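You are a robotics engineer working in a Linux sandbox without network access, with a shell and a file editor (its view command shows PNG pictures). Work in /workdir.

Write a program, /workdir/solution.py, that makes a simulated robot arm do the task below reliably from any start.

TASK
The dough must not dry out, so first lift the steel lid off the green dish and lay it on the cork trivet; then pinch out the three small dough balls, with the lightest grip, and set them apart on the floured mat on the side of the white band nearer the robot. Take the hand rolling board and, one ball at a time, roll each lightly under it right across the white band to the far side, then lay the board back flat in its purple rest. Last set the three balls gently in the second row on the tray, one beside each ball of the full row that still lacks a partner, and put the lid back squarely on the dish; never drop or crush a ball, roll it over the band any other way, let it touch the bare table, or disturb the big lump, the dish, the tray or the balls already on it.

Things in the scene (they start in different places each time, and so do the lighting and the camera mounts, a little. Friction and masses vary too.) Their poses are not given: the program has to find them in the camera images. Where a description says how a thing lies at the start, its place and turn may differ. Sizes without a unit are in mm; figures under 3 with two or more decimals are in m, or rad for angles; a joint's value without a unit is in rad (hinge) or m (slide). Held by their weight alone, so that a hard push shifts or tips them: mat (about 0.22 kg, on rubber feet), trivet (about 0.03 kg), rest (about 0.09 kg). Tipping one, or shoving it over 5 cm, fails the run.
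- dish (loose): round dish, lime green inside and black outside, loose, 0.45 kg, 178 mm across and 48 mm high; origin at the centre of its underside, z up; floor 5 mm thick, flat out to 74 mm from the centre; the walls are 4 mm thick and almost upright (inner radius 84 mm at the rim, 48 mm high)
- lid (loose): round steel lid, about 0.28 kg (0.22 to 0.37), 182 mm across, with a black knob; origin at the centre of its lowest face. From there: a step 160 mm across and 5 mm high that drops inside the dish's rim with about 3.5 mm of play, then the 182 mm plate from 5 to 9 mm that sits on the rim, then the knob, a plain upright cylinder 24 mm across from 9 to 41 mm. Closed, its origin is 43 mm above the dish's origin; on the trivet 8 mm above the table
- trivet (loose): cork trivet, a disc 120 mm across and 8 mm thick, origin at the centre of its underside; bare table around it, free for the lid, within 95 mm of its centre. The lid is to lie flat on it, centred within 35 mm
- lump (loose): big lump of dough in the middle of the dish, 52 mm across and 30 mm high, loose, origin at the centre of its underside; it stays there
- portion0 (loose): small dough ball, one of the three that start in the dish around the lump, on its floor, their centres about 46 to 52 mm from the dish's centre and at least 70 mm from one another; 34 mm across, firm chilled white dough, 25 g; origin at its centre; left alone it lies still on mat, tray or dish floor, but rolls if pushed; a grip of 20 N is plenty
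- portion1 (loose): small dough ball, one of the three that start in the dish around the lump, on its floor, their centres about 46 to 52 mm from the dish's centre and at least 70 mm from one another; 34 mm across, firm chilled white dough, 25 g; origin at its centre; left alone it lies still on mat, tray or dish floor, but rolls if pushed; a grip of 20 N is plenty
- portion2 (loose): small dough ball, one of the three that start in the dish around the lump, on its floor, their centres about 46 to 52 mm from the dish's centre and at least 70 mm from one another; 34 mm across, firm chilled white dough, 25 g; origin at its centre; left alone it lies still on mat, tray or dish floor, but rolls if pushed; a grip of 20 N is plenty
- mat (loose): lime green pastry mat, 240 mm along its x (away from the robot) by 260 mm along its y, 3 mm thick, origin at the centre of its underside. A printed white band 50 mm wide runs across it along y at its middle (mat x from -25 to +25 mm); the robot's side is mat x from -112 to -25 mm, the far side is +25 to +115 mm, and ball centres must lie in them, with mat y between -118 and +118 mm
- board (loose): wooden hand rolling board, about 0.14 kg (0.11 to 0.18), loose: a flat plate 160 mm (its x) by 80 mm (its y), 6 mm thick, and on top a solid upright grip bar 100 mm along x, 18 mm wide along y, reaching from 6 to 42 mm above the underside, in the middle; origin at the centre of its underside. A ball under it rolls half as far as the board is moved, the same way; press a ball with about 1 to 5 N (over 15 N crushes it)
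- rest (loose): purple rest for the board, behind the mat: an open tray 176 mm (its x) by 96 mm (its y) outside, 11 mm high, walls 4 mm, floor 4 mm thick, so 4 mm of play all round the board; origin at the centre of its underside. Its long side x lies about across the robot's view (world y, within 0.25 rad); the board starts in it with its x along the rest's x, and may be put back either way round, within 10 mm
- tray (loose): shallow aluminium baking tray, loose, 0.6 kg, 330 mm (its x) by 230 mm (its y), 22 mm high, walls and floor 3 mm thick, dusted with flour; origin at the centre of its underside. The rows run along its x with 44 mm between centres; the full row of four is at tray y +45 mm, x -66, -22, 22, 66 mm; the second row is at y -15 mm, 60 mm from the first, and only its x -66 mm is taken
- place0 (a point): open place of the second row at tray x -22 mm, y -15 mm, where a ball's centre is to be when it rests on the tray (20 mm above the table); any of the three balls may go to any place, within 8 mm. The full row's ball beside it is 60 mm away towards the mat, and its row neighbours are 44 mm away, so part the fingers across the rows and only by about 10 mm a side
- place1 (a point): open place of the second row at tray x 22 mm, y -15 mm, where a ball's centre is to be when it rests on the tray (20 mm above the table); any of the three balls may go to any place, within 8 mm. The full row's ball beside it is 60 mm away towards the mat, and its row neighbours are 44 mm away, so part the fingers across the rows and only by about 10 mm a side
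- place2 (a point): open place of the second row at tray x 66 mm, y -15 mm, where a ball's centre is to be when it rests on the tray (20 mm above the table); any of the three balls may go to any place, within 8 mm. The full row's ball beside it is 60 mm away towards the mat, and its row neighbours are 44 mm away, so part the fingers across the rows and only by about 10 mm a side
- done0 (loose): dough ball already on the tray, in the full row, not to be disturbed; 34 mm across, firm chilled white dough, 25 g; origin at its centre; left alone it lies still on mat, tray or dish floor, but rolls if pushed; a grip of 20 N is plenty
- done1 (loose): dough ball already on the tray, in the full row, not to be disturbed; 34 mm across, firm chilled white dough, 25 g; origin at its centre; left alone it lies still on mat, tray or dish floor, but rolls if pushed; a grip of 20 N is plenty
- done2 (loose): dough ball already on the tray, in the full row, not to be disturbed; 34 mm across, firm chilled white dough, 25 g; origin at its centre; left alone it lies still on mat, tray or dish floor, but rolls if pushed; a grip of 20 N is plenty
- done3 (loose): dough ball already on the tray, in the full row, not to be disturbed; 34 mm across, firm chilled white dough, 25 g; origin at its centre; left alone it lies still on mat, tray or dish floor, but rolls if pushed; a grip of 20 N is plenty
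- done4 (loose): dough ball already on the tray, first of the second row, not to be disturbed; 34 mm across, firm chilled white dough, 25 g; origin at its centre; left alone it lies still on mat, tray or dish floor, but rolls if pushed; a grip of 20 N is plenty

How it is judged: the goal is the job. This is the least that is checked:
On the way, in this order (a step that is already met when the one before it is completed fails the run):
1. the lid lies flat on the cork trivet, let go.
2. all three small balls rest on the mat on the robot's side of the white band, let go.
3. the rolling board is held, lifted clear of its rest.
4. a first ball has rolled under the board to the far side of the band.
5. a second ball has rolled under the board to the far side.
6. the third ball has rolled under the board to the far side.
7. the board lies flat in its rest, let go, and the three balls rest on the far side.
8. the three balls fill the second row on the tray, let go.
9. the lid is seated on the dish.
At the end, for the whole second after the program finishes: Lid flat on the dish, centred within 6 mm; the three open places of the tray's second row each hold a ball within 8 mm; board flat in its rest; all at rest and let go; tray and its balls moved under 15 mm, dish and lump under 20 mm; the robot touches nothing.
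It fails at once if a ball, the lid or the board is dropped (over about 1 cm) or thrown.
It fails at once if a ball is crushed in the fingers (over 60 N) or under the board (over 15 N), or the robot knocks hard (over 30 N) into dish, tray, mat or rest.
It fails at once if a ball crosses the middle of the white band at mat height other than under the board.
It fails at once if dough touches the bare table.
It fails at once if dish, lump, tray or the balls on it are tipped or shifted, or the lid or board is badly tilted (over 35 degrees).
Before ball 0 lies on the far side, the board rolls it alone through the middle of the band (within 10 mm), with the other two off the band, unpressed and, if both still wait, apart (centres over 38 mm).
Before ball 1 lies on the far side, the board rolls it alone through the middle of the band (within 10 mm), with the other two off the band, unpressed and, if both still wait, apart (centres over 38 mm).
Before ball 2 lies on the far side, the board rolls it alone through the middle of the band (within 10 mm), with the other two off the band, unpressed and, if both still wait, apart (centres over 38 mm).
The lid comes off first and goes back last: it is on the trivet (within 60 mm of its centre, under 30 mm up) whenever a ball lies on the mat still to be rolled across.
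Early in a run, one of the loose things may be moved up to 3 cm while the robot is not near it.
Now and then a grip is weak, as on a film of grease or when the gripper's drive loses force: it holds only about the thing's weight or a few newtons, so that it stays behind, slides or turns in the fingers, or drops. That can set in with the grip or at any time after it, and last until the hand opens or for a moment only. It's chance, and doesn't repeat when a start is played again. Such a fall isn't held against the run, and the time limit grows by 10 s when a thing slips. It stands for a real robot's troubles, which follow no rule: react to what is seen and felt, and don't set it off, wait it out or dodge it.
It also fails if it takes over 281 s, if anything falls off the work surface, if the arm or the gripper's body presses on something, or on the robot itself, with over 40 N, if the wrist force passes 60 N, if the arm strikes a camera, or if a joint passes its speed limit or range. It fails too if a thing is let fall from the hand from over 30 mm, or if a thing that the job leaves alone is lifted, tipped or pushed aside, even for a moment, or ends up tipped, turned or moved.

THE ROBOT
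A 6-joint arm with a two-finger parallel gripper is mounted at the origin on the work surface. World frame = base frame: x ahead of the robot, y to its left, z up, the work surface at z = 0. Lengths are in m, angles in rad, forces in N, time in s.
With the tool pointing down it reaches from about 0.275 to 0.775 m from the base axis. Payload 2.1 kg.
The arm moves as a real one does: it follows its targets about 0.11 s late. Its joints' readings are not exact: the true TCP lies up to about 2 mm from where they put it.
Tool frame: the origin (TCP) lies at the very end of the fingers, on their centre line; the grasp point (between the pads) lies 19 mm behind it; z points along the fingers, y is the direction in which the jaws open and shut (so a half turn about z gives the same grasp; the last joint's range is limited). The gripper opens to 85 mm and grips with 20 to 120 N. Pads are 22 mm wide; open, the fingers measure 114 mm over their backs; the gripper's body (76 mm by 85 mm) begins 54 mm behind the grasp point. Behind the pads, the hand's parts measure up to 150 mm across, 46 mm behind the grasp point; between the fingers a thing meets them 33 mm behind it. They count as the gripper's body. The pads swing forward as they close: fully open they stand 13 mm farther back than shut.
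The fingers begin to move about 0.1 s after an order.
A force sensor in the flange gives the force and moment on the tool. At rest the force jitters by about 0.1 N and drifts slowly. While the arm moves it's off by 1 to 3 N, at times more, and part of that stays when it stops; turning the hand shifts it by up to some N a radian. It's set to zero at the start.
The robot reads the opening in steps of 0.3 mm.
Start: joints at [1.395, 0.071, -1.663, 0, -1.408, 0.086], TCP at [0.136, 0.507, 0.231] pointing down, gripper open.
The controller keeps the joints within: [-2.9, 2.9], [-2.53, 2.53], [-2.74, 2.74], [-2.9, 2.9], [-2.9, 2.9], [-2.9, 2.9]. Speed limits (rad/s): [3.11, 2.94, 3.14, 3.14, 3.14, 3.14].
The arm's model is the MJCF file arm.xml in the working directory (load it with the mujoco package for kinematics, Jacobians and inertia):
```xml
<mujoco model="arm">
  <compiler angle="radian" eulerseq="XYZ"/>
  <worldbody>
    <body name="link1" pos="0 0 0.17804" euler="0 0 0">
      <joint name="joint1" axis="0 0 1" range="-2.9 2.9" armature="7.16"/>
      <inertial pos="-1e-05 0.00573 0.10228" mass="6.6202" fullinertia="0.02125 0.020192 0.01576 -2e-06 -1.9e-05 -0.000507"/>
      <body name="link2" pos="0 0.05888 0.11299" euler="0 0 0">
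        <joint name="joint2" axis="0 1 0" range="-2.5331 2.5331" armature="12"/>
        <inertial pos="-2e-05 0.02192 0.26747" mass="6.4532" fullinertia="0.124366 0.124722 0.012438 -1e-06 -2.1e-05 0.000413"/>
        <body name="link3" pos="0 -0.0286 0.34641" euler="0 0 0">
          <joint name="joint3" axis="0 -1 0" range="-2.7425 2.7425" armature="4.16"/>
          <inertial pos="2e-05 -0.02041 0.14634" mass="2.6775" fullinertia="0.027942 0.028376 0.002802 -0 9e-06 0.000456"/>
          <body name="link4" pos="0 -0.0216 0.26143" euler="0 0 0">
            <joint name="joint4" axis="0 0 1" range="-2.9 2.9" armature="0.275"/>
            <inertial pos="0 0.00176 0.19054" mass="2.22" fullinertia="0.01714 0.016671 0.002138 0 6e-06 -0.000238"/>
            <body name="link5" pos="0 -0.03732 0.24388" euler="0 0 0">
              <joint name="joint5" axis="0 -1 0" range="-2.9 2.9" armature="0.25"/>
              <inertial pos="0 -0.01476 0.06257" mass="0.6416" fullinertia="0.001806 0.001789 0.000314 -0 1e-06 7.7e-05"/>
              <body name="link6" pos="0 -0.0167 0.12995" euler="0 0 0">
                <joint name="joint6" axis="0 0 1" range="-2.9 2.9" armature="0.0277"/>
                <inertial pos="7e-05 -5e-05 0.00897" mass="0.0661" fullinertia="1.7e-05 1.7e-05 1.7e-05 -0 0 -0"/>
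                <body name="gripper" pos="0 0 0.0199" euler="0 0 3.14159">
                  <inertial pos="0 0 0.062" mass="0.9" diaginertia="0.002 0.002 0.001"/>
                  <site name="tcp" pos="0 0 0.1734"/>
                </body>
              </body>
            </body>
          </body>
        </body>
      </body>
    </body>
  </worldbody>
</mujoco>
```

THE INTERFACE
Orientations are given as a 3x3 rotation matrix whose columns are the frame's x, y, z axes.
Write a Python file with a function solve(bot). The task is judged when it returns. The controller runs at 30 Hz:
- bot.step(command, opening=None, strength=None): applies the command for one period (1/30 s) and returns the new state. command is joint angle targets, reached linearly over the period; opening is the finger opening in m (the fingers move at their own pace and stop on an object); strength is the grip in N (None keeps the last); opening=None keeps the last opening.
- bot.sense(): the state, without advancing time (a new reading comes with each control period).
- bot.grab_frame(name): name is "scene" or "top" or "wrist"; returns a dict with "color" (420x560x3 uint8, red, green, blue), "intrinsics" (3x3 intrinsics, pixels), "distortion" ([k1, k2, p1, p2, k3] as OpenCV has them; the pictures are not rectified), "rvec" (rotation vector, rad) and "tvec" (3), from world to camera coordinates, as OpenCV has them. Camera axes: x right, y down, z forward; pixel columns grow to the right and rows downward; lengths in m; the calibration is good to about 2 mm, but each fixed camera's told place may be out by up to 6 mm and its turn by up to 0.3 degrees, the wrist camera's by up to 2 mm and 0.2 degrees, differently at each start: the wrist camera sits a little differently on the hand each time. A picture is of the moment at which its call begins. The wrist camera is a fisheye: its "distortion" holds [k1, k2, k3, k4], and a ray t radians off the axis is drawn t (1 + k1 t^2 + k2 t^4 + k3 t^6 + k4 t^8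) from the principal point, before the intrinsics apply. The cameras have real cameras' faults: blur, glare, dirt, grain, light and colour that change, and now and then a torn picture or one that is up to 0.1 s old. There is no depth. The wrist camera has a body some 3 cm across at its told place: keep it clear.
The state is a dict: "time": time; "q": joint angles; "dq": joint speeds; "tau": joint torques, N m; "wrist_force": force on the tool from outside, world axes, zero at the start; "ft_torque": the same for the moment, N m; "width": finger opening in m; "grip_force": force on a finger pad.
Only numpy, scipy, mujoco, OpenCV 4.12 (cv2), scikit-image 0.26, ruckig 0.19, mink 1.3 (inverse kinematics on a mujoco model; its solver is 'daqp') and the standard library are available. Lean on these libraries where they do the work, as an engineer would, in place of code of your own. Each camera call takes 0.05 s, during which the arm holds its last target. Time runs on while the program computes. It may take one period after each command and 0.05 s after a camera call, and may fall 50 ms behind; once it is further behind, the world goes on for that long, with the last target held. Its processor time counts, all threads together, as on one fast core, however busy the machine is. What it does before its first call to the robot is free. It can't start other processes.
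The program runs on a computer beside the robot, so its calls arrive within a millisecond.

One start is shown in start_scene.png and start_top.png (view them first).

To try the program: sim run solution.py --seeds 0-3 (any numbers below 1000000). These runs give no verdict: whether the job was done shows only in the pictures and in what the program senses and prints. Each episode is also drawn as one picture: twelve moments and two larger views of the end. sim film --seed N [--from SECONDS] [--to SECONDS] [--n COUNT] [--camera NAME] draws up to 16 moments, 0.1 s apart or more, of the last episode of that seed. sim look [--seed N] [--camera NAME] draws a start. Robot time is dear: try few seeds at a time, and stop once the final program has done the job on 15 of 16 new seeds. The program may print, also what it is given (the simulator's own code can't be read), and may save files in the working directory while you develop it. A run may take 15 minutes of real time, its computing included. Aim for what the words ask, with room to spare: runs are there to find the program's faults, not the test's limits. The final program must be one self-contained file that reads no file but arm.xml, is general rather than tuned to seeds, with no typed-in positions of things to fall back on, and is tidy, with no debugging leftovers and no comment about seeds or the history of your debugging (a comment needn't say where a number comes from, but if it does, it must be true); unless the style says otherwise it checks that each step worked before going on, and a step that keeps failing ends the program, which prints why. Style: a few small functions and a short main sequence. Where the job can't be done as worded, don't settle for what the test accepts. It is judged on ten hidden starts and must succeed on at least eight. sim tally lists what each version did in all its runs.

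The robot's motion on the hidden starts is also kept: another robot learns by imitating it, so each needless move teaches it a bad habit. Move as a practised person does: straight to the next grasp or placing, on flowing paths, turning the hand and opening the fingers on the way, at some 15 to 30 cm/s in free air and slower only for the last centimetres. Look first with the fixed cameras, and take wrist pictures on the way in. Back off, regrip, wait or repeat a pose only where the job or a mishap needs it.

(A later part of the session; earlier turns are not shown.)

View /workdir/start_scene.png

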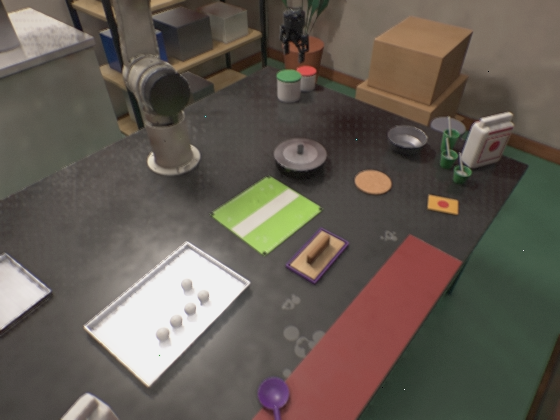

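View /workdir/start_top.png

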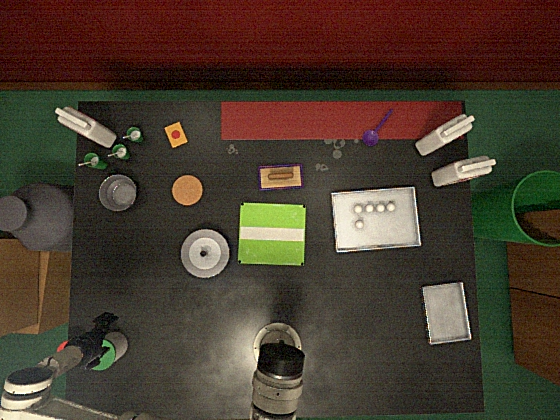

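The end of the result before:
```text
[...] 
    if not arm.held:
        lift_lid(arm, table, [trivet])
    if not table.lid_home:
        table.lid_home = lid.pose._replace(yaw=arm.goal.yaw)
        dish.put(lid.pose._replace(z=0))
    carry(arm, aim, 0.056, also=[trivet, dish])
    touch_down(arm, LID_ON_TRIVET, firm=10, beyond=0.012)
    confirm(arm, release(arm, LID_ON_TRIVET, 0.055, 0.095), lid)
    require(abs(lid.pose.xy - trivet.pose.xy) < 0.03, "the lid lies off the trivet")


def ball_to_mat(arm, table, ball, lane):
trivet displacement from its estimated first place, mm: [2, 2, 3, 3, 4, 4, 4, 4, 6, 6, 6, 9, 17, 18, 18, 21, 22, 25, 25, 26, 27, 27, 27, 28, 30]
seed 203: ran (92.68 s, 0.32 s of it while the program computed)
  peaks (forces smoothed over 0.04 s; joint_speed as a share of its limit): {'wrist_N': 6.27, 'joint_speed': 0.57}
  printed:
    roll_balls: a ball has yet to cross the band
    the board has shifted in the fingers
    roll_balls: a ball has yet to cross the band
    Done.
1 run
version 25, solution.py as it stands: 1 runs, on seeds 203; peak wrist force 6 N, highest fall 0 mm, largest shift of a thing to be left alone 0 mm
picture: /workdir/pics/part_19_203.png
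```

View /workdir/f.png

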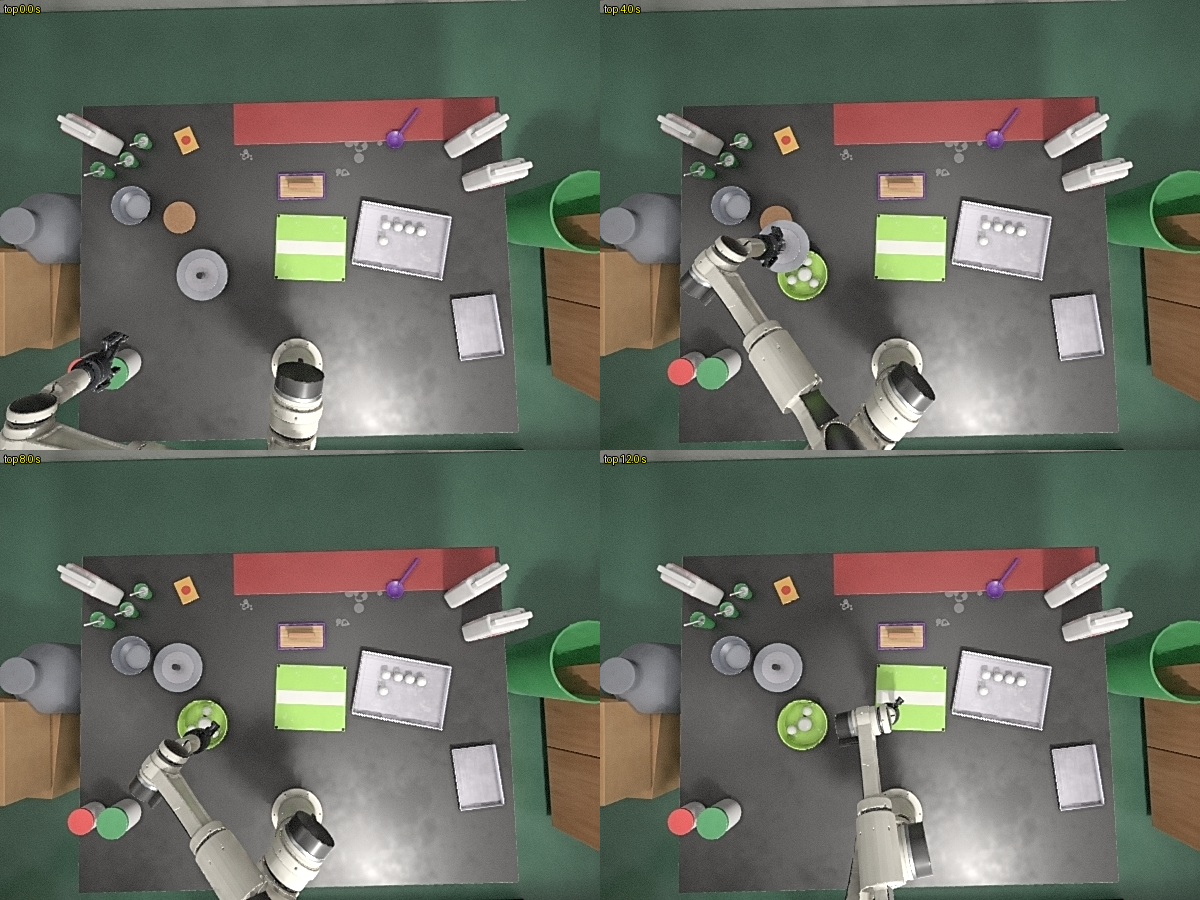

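```bash
cd /workdir && md5sum solution.py; sim run solution.py --seeds 700-703 | grep -v drawn; sim run solution.py --seeds 704-707 | grep -v drawn; python3 dev/ends.py 700 701 702 703 704 705 706 707; sim tally | tail -1
```

View /workdir/e.png

```text
255676526d86abf2651eab7f01c0fd7f  solution.py
seed 700: ran (75.3 s, 0.35 s of it while the program computed)
  peaks (forces smoothed over 0.04 s; joint_speed as a share of its limit): {'wrist_N': 5.9, 'joint_speed': 0.58}
  printed:
    Done.
seed 701: ran (72.13 s, 0.32 s of it while the program computed)
  peaks (forces smoothed over 0.04 s; joint_speed as a share of its limit): {'wrist_N': 5.85, 'joint_speed': 0.65}
  printed:
    Done.
seed 702: ran (83.59 s, 0.34 s of it while the program computed)
  peaks (forces smoothed over 0.04 s; joint_speed as a share of its limit): {'wrist_N': 14.86, 'joint_speed': 0.66}
  printed:
    the board has shifted in the fingers
    roll_balls: a ball has yet to cross the band
    Done.
seed 703: ran (85.79 s, 0.36 s of it while the program computed)
  peaks (forces smoothed over 0.04 s; joint_speed as a share of its limit): {'wrist_N': 13.74, 'joint_speed': 0.82}
  printed:
    the board has shifted in the fingers
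    roll_balls: a ball has yet to cross the band
    Done.
4 run
seed 704: ran (73.09 s, 0.33 s of it while the program computed)
  peaks (forces smoothed over 0.04 s; joint_speed as a share of its limit): {'wrist_N': 5.71, 'joint_speed': 0.67}
  printed:
    Done.
seed 705: ran (74.63 s, 0.38 s of it while the program computed)
  peaks (forces smoothed over 0.04 s; joint_speed as a share of its limit): {'wrist_N': 7.47, 'joint_speed': 0.71}
  printed:
    Done.
seed 706: ran (75.11 s, 0.41 s of it while the program computed)
  peaks (forces smoothed over 0.04 s; joint_speed as a share of its limit): {'wrist_N': 5.87, 'joint_speed': 0.79}
  printed:
    Done.
seed 707: ran (78.58 s, 0.36 s of it while the program computed)
  peaks (forces smoothed over 0.04 s; joint_speed as a share of its limit): {'wrist_N': 7.16, 'joint_speed': 0.59}
  printed:
    cover: the lid slipped out of the fingers
    cover: the lid slipped out of the fingers
    Done.
4 run
version 25, solution.py as it stands: 9 runs, on seeds 203,700-707; peak wrist force 15 N, highest fall 0 mm, largest shift of a thing to be left alone 0 mm
```

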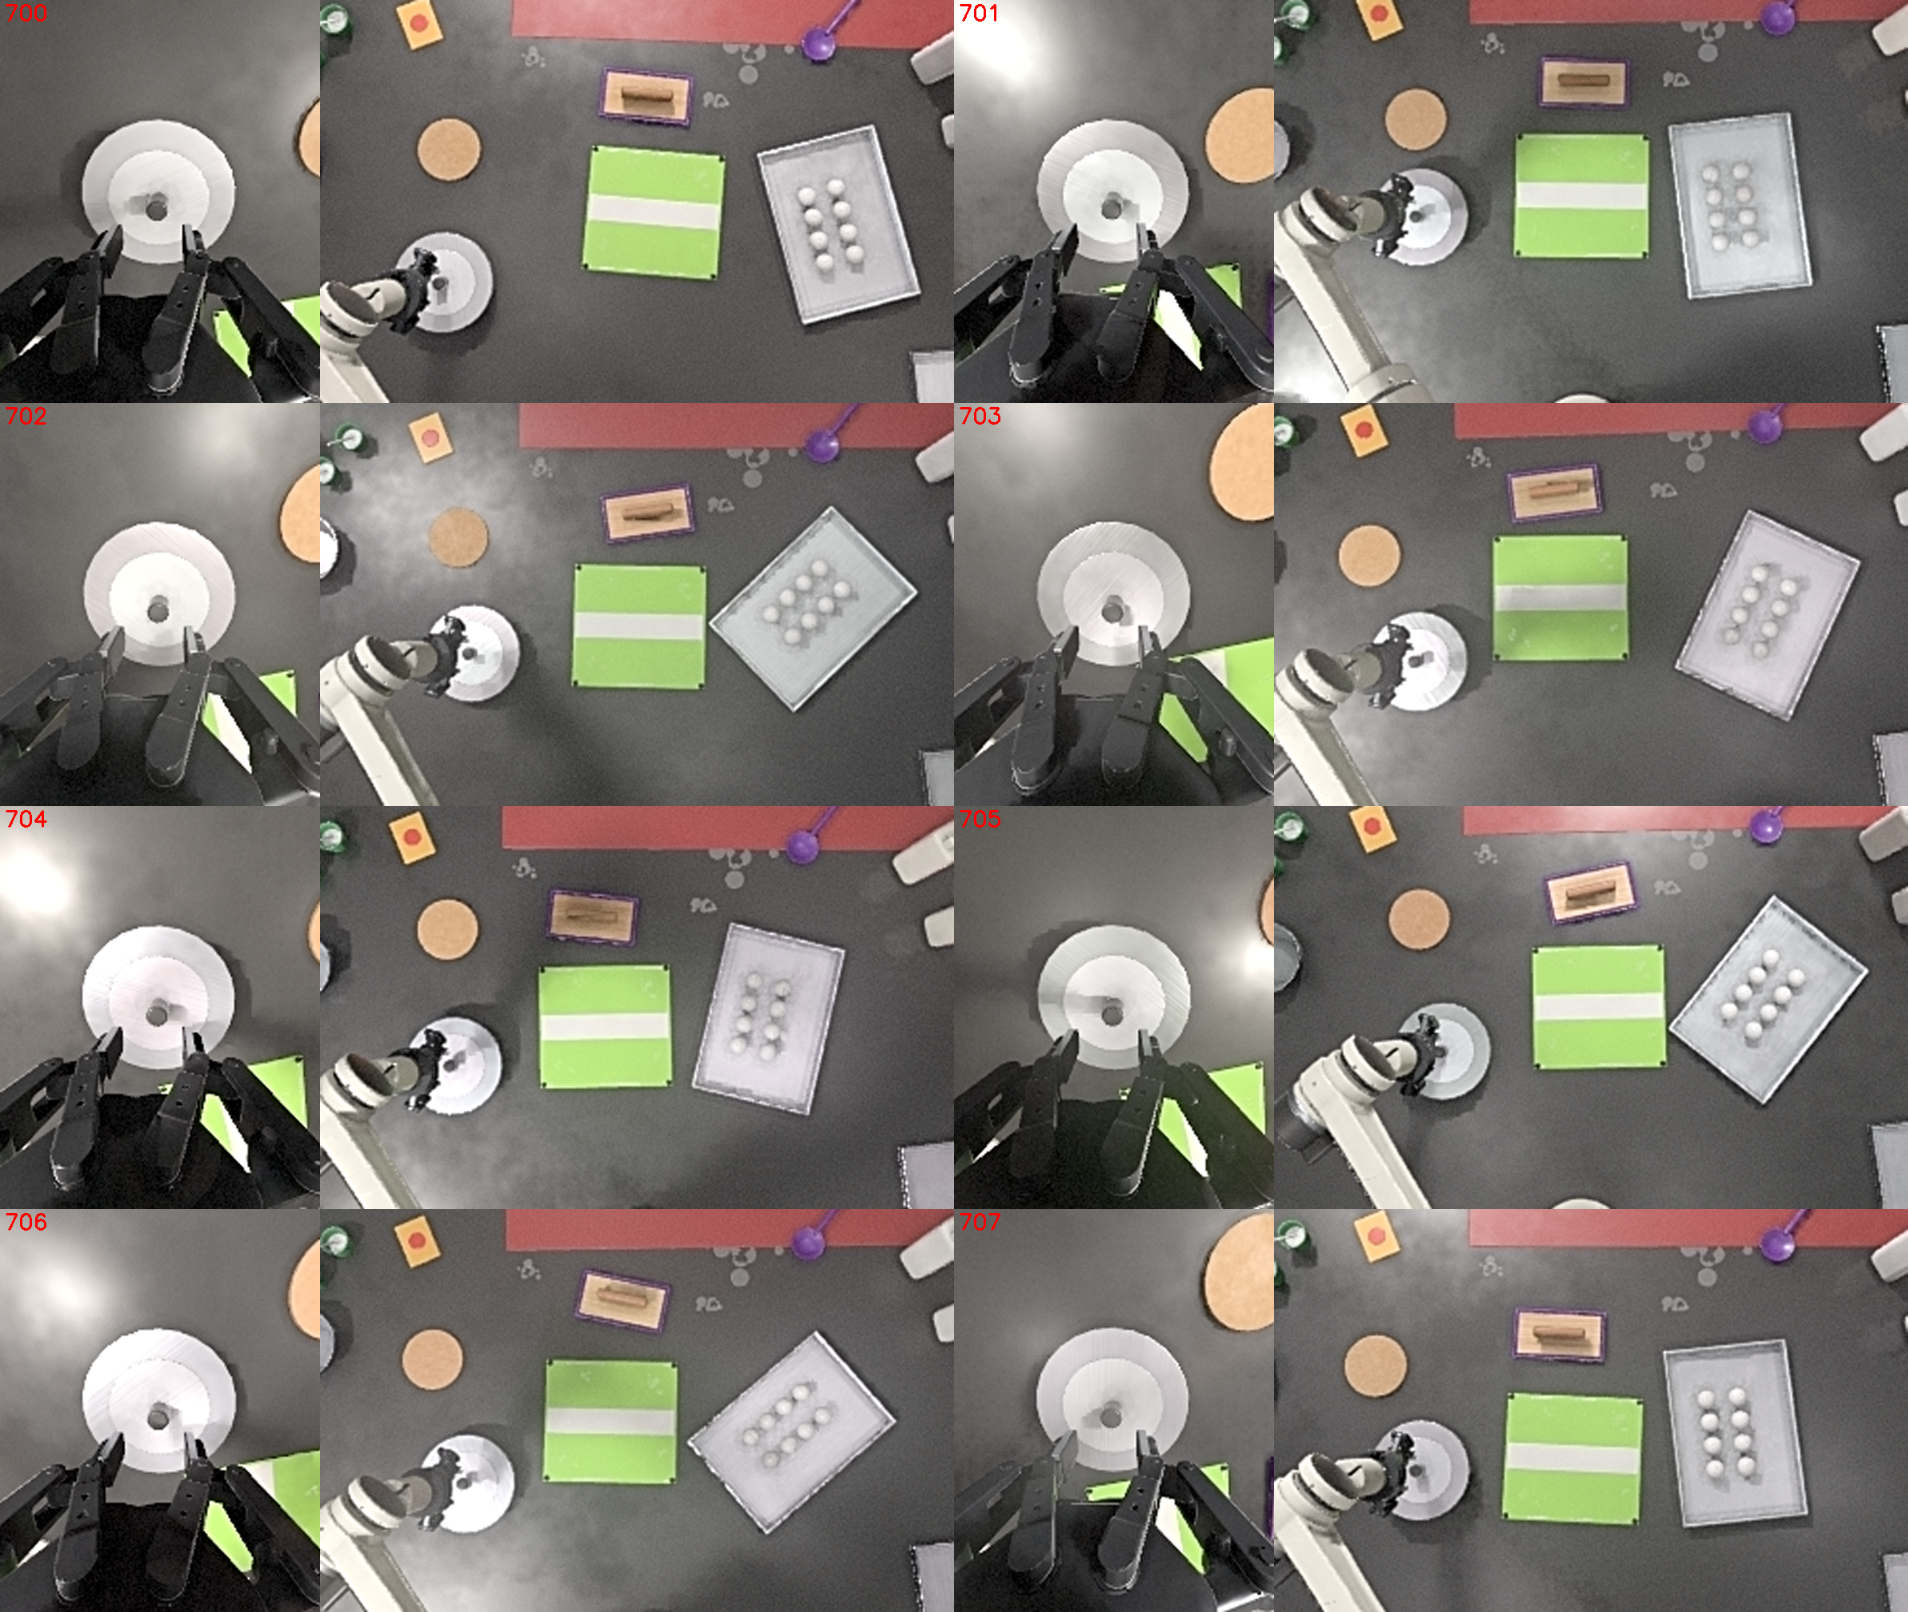

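```bash
cd /workdir && sim run solution.py --seeds 708-711 | grep -v drawn; sim run solution.py --seeds 712-715 | grep -v drawn; python3 dev/ends.py 708 709 710 711 712 713 714 715; sim tally | tail -1; md5sum solution.py
```

View /workdir/e.png

```text
seed 708: ran (83.01 s, 0.38 s of it while the program computed)
  peaks (forces smoothed over 0.04 s; joint_speed as a share of its limit): {'wrist_N': 6.23, 'joint_speed': 0.64}
  printed:
    roll_balls: a ball has yet to cross the band
    Done.
seed 709: ran (86.15 s, 0.4 s of it while the program computed)
  peaks (forces smoothed over 0.04 s; joint_speed as a share of its limit): {'wrist_N': 11.89, 'joint_speed': 0.63}
  printed:
    the board has shifted in the fingers
    the board stopped short in the rest
    roll_balls: a ball has yet to cross the band
    Done.
seed 710: ran (74.09 s, 0.42 s of it while the program computed)
  peaks (forces smoothed over 0.04 s; joint_speed as a share of its limit): {'wrist_N': 6.53, 'joint_speed': 0.61}
  printed:
    Done.
seed 711: ran (98.63 s, 0.37 s of it while the program computed)
  peaks (forces smoothed over 0.04 s; joint_speed as a share of its limit): {'wrist_N': 6.44, 'joint_speed': 0.63}
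  printed:
    the board has shifted in the fingers
    roll_balls: a ball has yet to cross the band
    roll_balls: a ball has yet to cross the band
    roll_balls: a ball has yet to cross the band
    Done.
4 run
seed 712: ran (77.82 s, 0.35 s of it while the program computed)
  peaks (forces smoothed over 0.04 s; joint_speed as a share of its limit): {'wrist_N': 7.36, 'joint_speed': 0.68}
  printed:
    cover: the lid slipped out of the fingers
    Done.
seed 713: ran (74.21 s, 0.39 s of it while the program computed)
  peaks (forces smoothed over 0.04 s; joint_speed as a share of its limit): {'wrist_N': 6.26, 'joint_speed': 0.61}
  printed:
    the lid has shifted in the fingers
    Done.
seed 714: ran (78.66 s, 0.31 s of it while the program computed)
  peaks (forces smoothed over 0.04 s; joint_speed as a share of its limit): {'wrist_N': 5.82, 'joint_speed': 0.62}
  printed:
    ball_to_mat: the ball slipped out of the fingers
    Done.
seed 715: ran (72.86 s, 0.33 s of it while the program computed)
  peaks (forces smoothed over 0.04 s; joint_speed as a share of its limit): {'wrist_N': 9.12, 'joint_speed': 0.72}
  printed:
    the board stopped short in the rest
    Done.
4 run
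version 25, solution.py as it stands: 17 runs, on seeds 203,700-715; peak wrist force 15 N, highest fall 4 mm, largest shift of a thing to be left alone 1 mm
255676526d86abf2651eab7f01c0fd7f  solution.py
```

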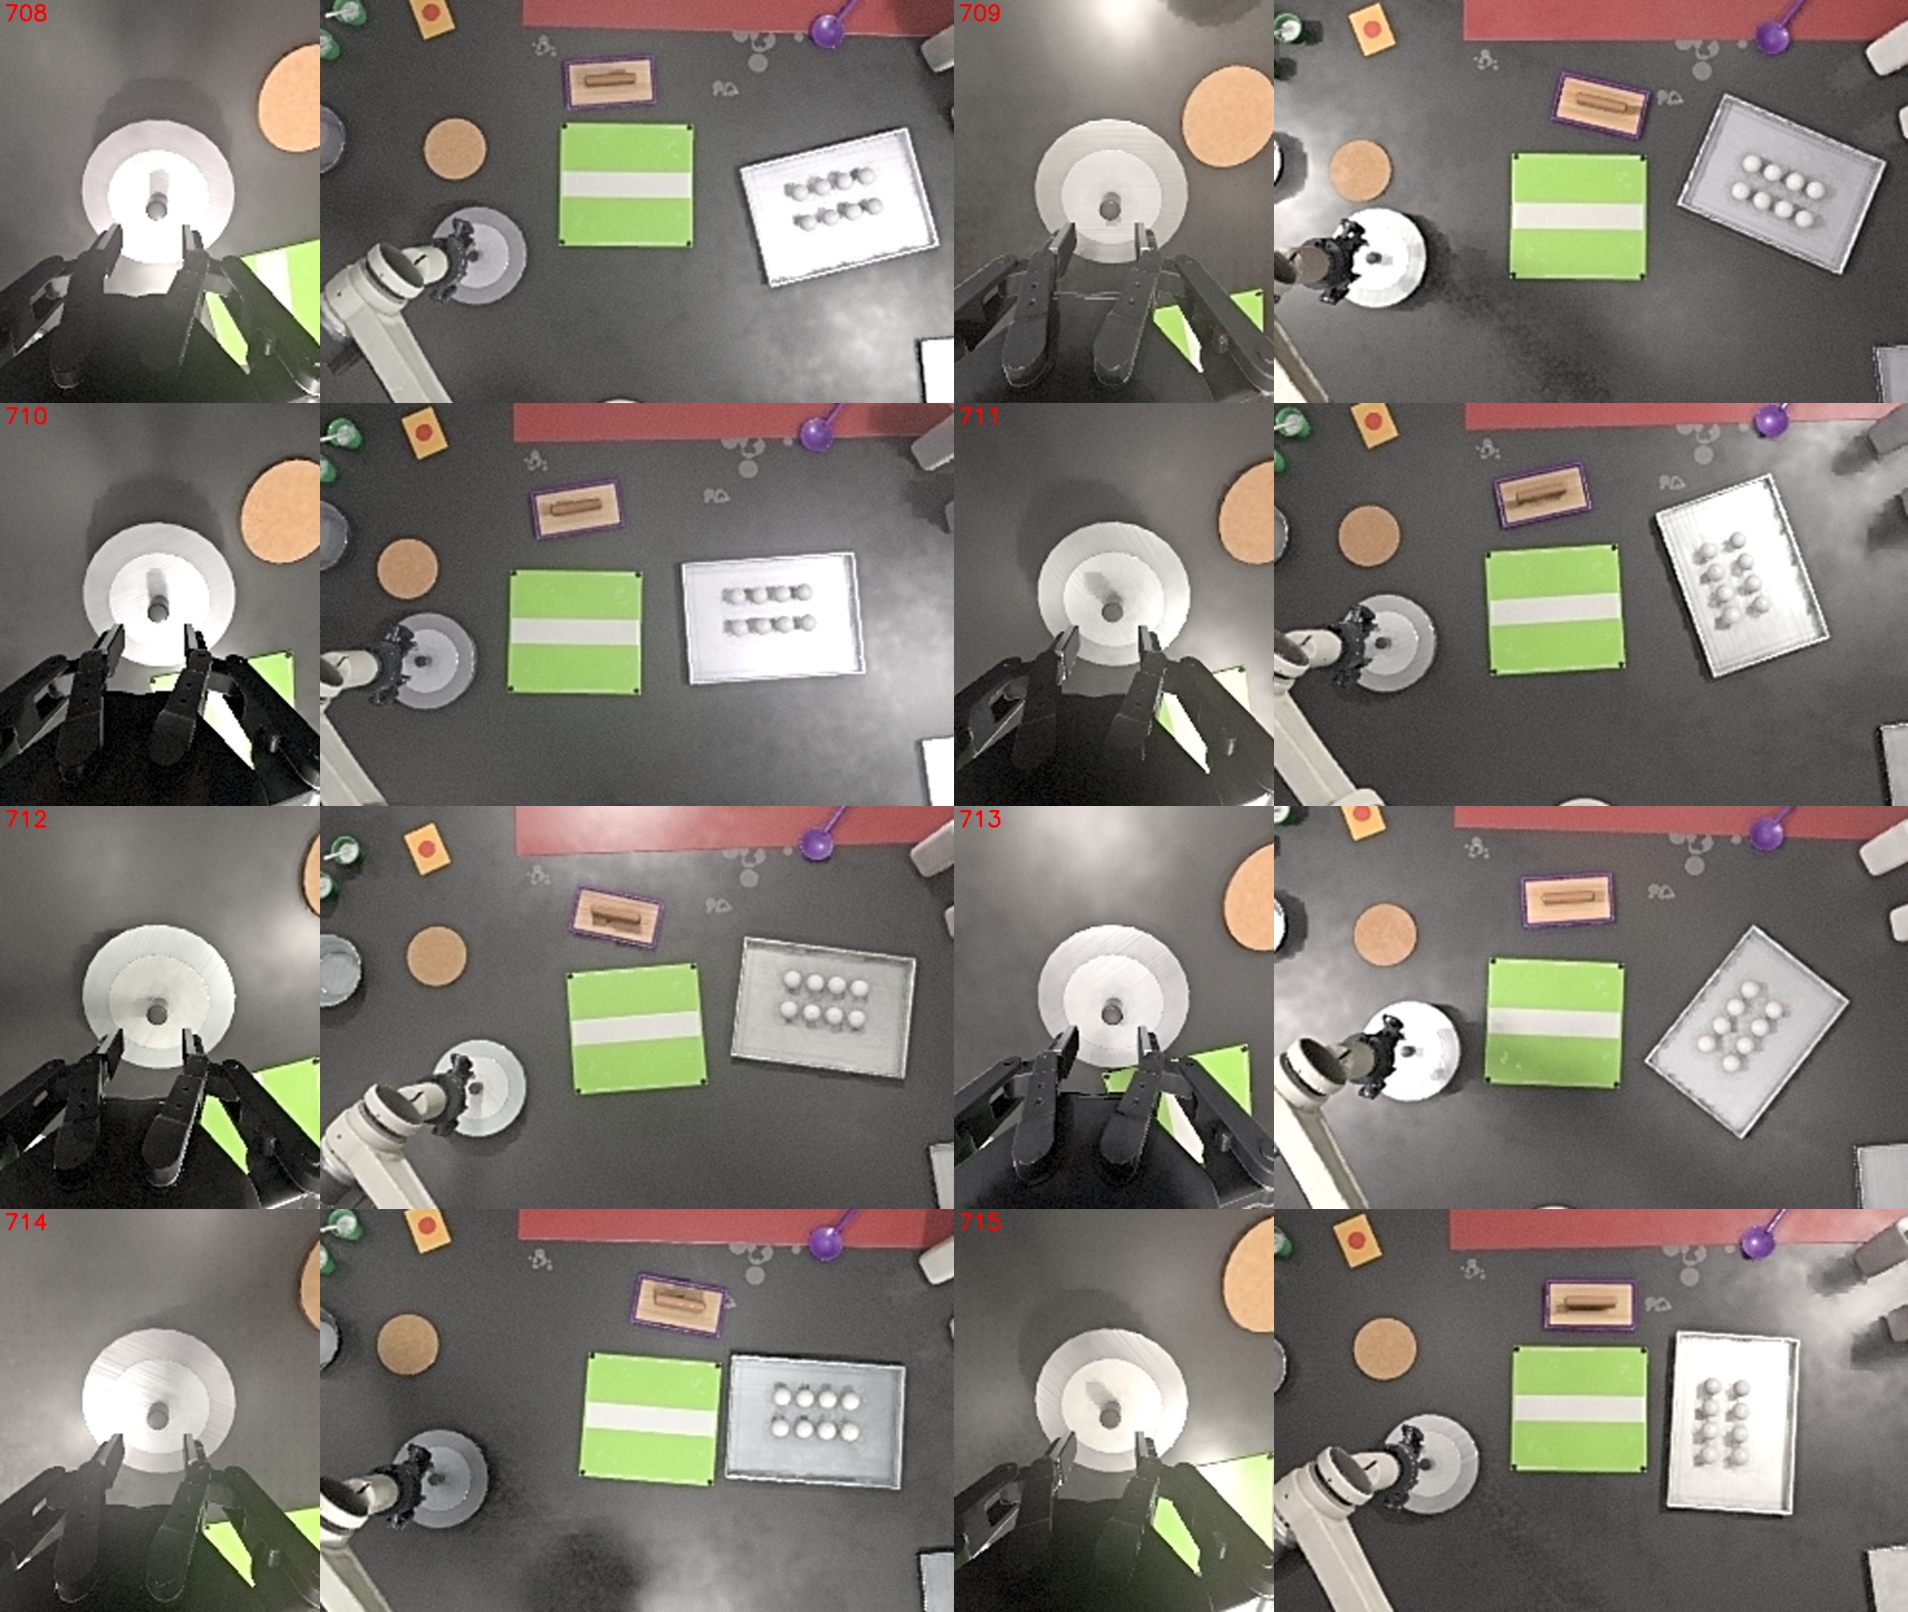

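```bash
cd /workdir && sim film --seed 711 --from 27 --to 70 --n 16 --camera wrist; cp $(ls -t pics/part_* | head -1) f.png; sim film --seed 715 --from 44 --to 48 --n 4 --camera wrist; cp $(ls -t pics/part_* | head -1) e.png; grep -n -i -E "seed|debug|todo|open\(" solution.py; wc -l solution.py; python3 - <<'EOF'
import ast,re
s=open('/workdir/solution.py').read(); t=ast.parse(s)
names={n.name for n in ast.walk(t) if isinstance(n,(ast.FunctionDef,ast.ClassDef))}|{n.id for n in ast.walk(t) if isinstance(n,ast.Name) and isinstance(n.ctx,ast.Store)}
print('used once:',[n for n in names if len(re.findall(r'\b'+n+r'\b',s))<2])
EOF
```

View /workdir/f.png

View /workdir/e.png

```text
picture: /workdir/pics/part_20_711.png
picture: /workdir/pics/part_21_715.png
950 solution.py
used once: []
```

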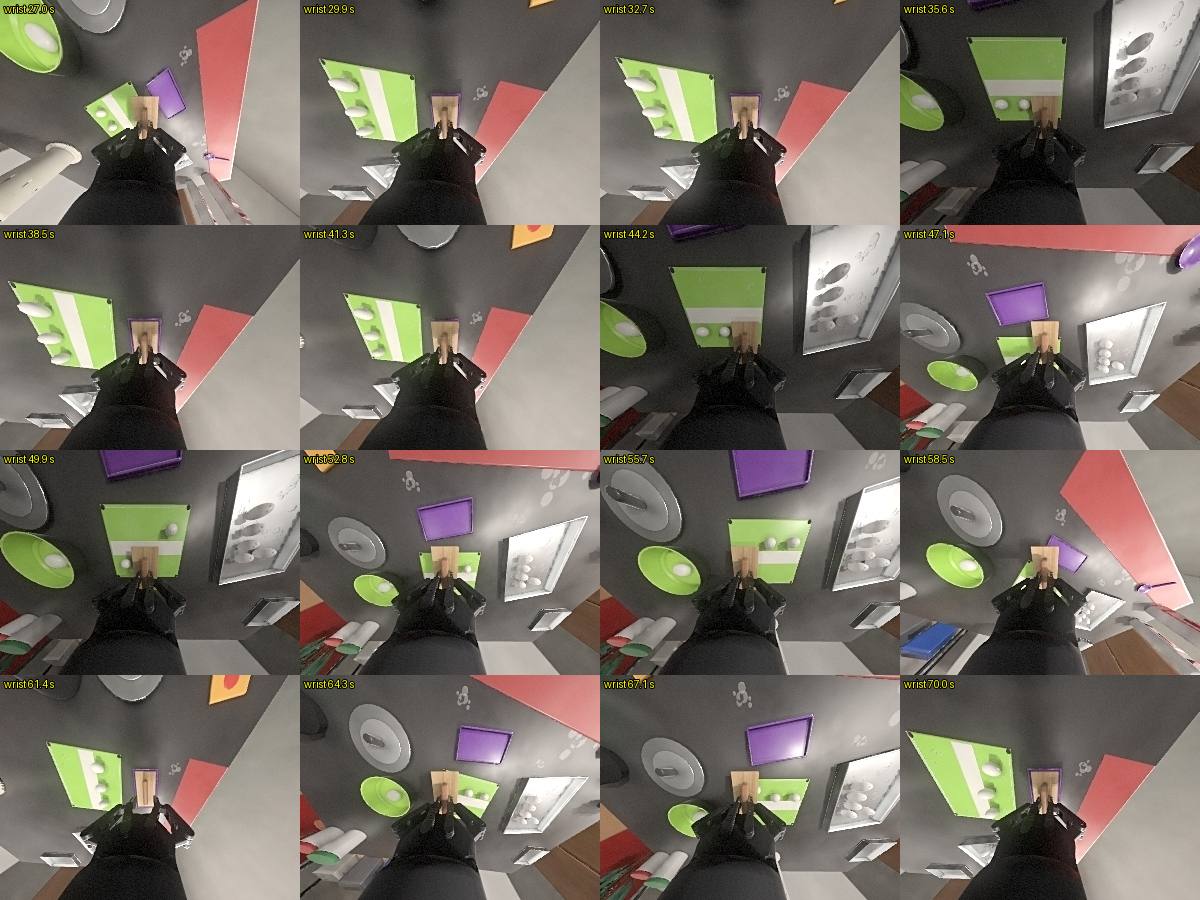

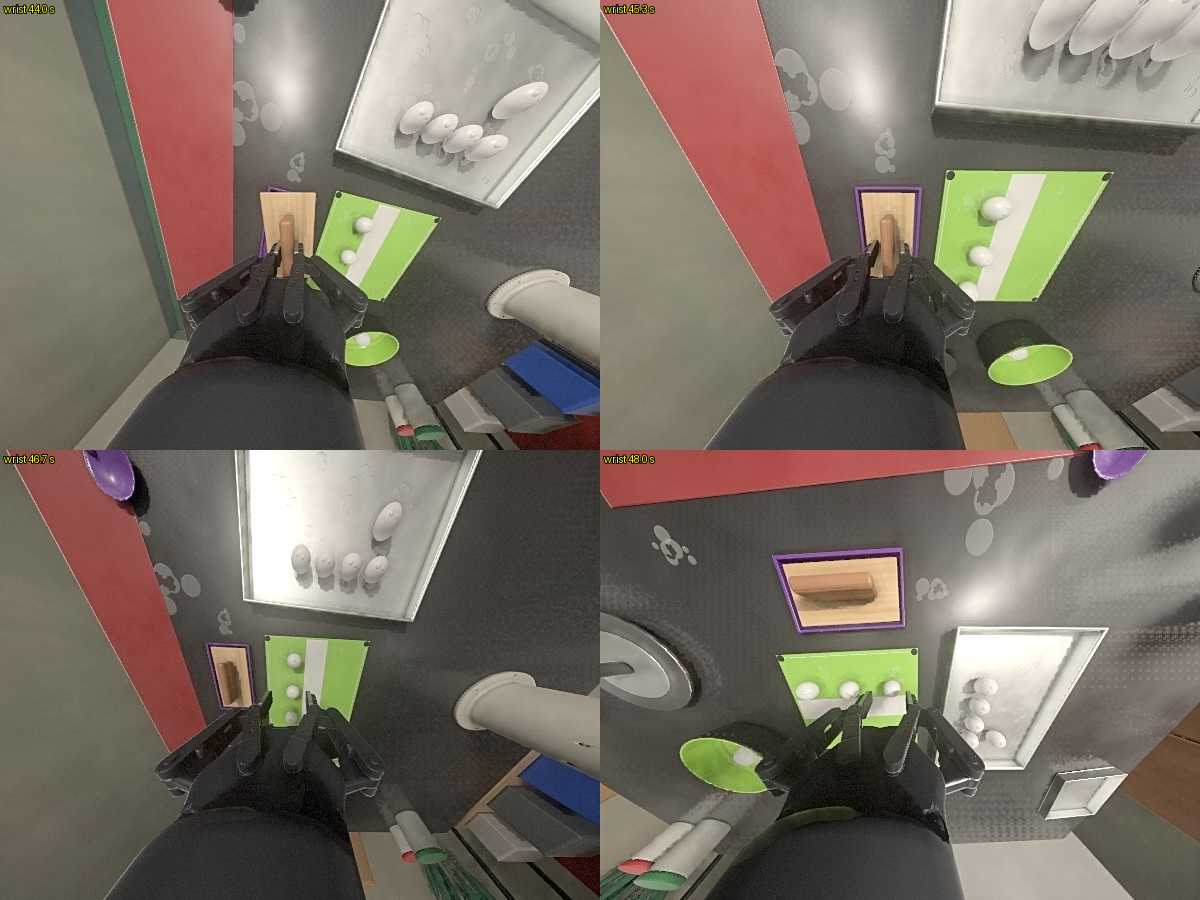

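```bash
cd /workdir && rm -f e.png f.png f510.png m.png p.png p1.png t20?.png o.txt; ls; sim tally solution.py; md5sum solution.py
```

```text
arm.xml
data
dev
pics
solution.py
start_scene.png
start_top.png
versions 1-13: 47 runs
version 14, solution.py: 4 runs, on seeds 200-203; peak wrist force 13 N, highest fall 4 mm, largest shift of a thing to be left alone 38 mm
version 15, dev/rec.py: 1 runs, on seeds 202; peak wrist force 7 N, highest fall 0 mm, largest shift of a thing to be left alone 0 mm
version 16, solution.py: 8 runs, on seeds 300-307; peak wrist force 59 N, highest fall 0 mm, largest shift of a thing to be left alone 0 mm
version 17, dev/rec.py: 2 runs, on seeds 304,306; peak wrist force 57 N, highest fall 0 mm, largest shift of a thing to be left alone 0 mm
version 18, solution.py: 5 runs, on seeds 304,400-403; peak wrist force 16 N, highest fall 0 mm, largest shift of a thing to be left alone 0 mm
version 19, dev/rec.py: 1 runs, on seeds 400; peak wrist force 10 N, highest fall 0 mm, largest shift of a thing to be left alone 0 mm
version 20, dev/rec.py: 2 runs, on seeds 400,402; peak wrist force 7 N, highest fall 0 mm, largest shift of a thing to be left alone 0 mm
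version 21, dev/rec.py: 1 runs, on seeds 401; peak wrist force 13 N, highest fall 0 mm, largest shift of a thing to be left alone 0 mm
version 22, solution.py: 12 runs, on seeds 500-511; peak wrist force 17 N, highest fall 4 mm, largest shift of a thing to be left alone 66 mm
version 23, dev/rec.py: 2 runs, on seeds 510-511; peak wrist force 6 N, highest fall 0 mm, largest shift of a thing to be left alone 0 mm
version 24, solution.py: 18 runs, on seeds 510-511,600-615; peak wrist force 12 N, highest fall 0 mm, largest shift of a thing to be left alone 0 mm
version 25, solution.py as it stands: 17 runs, on seeds 203,700-715; peak wrist force 15 N, highest fall 4 mm, largest shift of a thing to be left alone 1 mm
255676526d86abf2651eab7f01c0fd7f  solution.py
```

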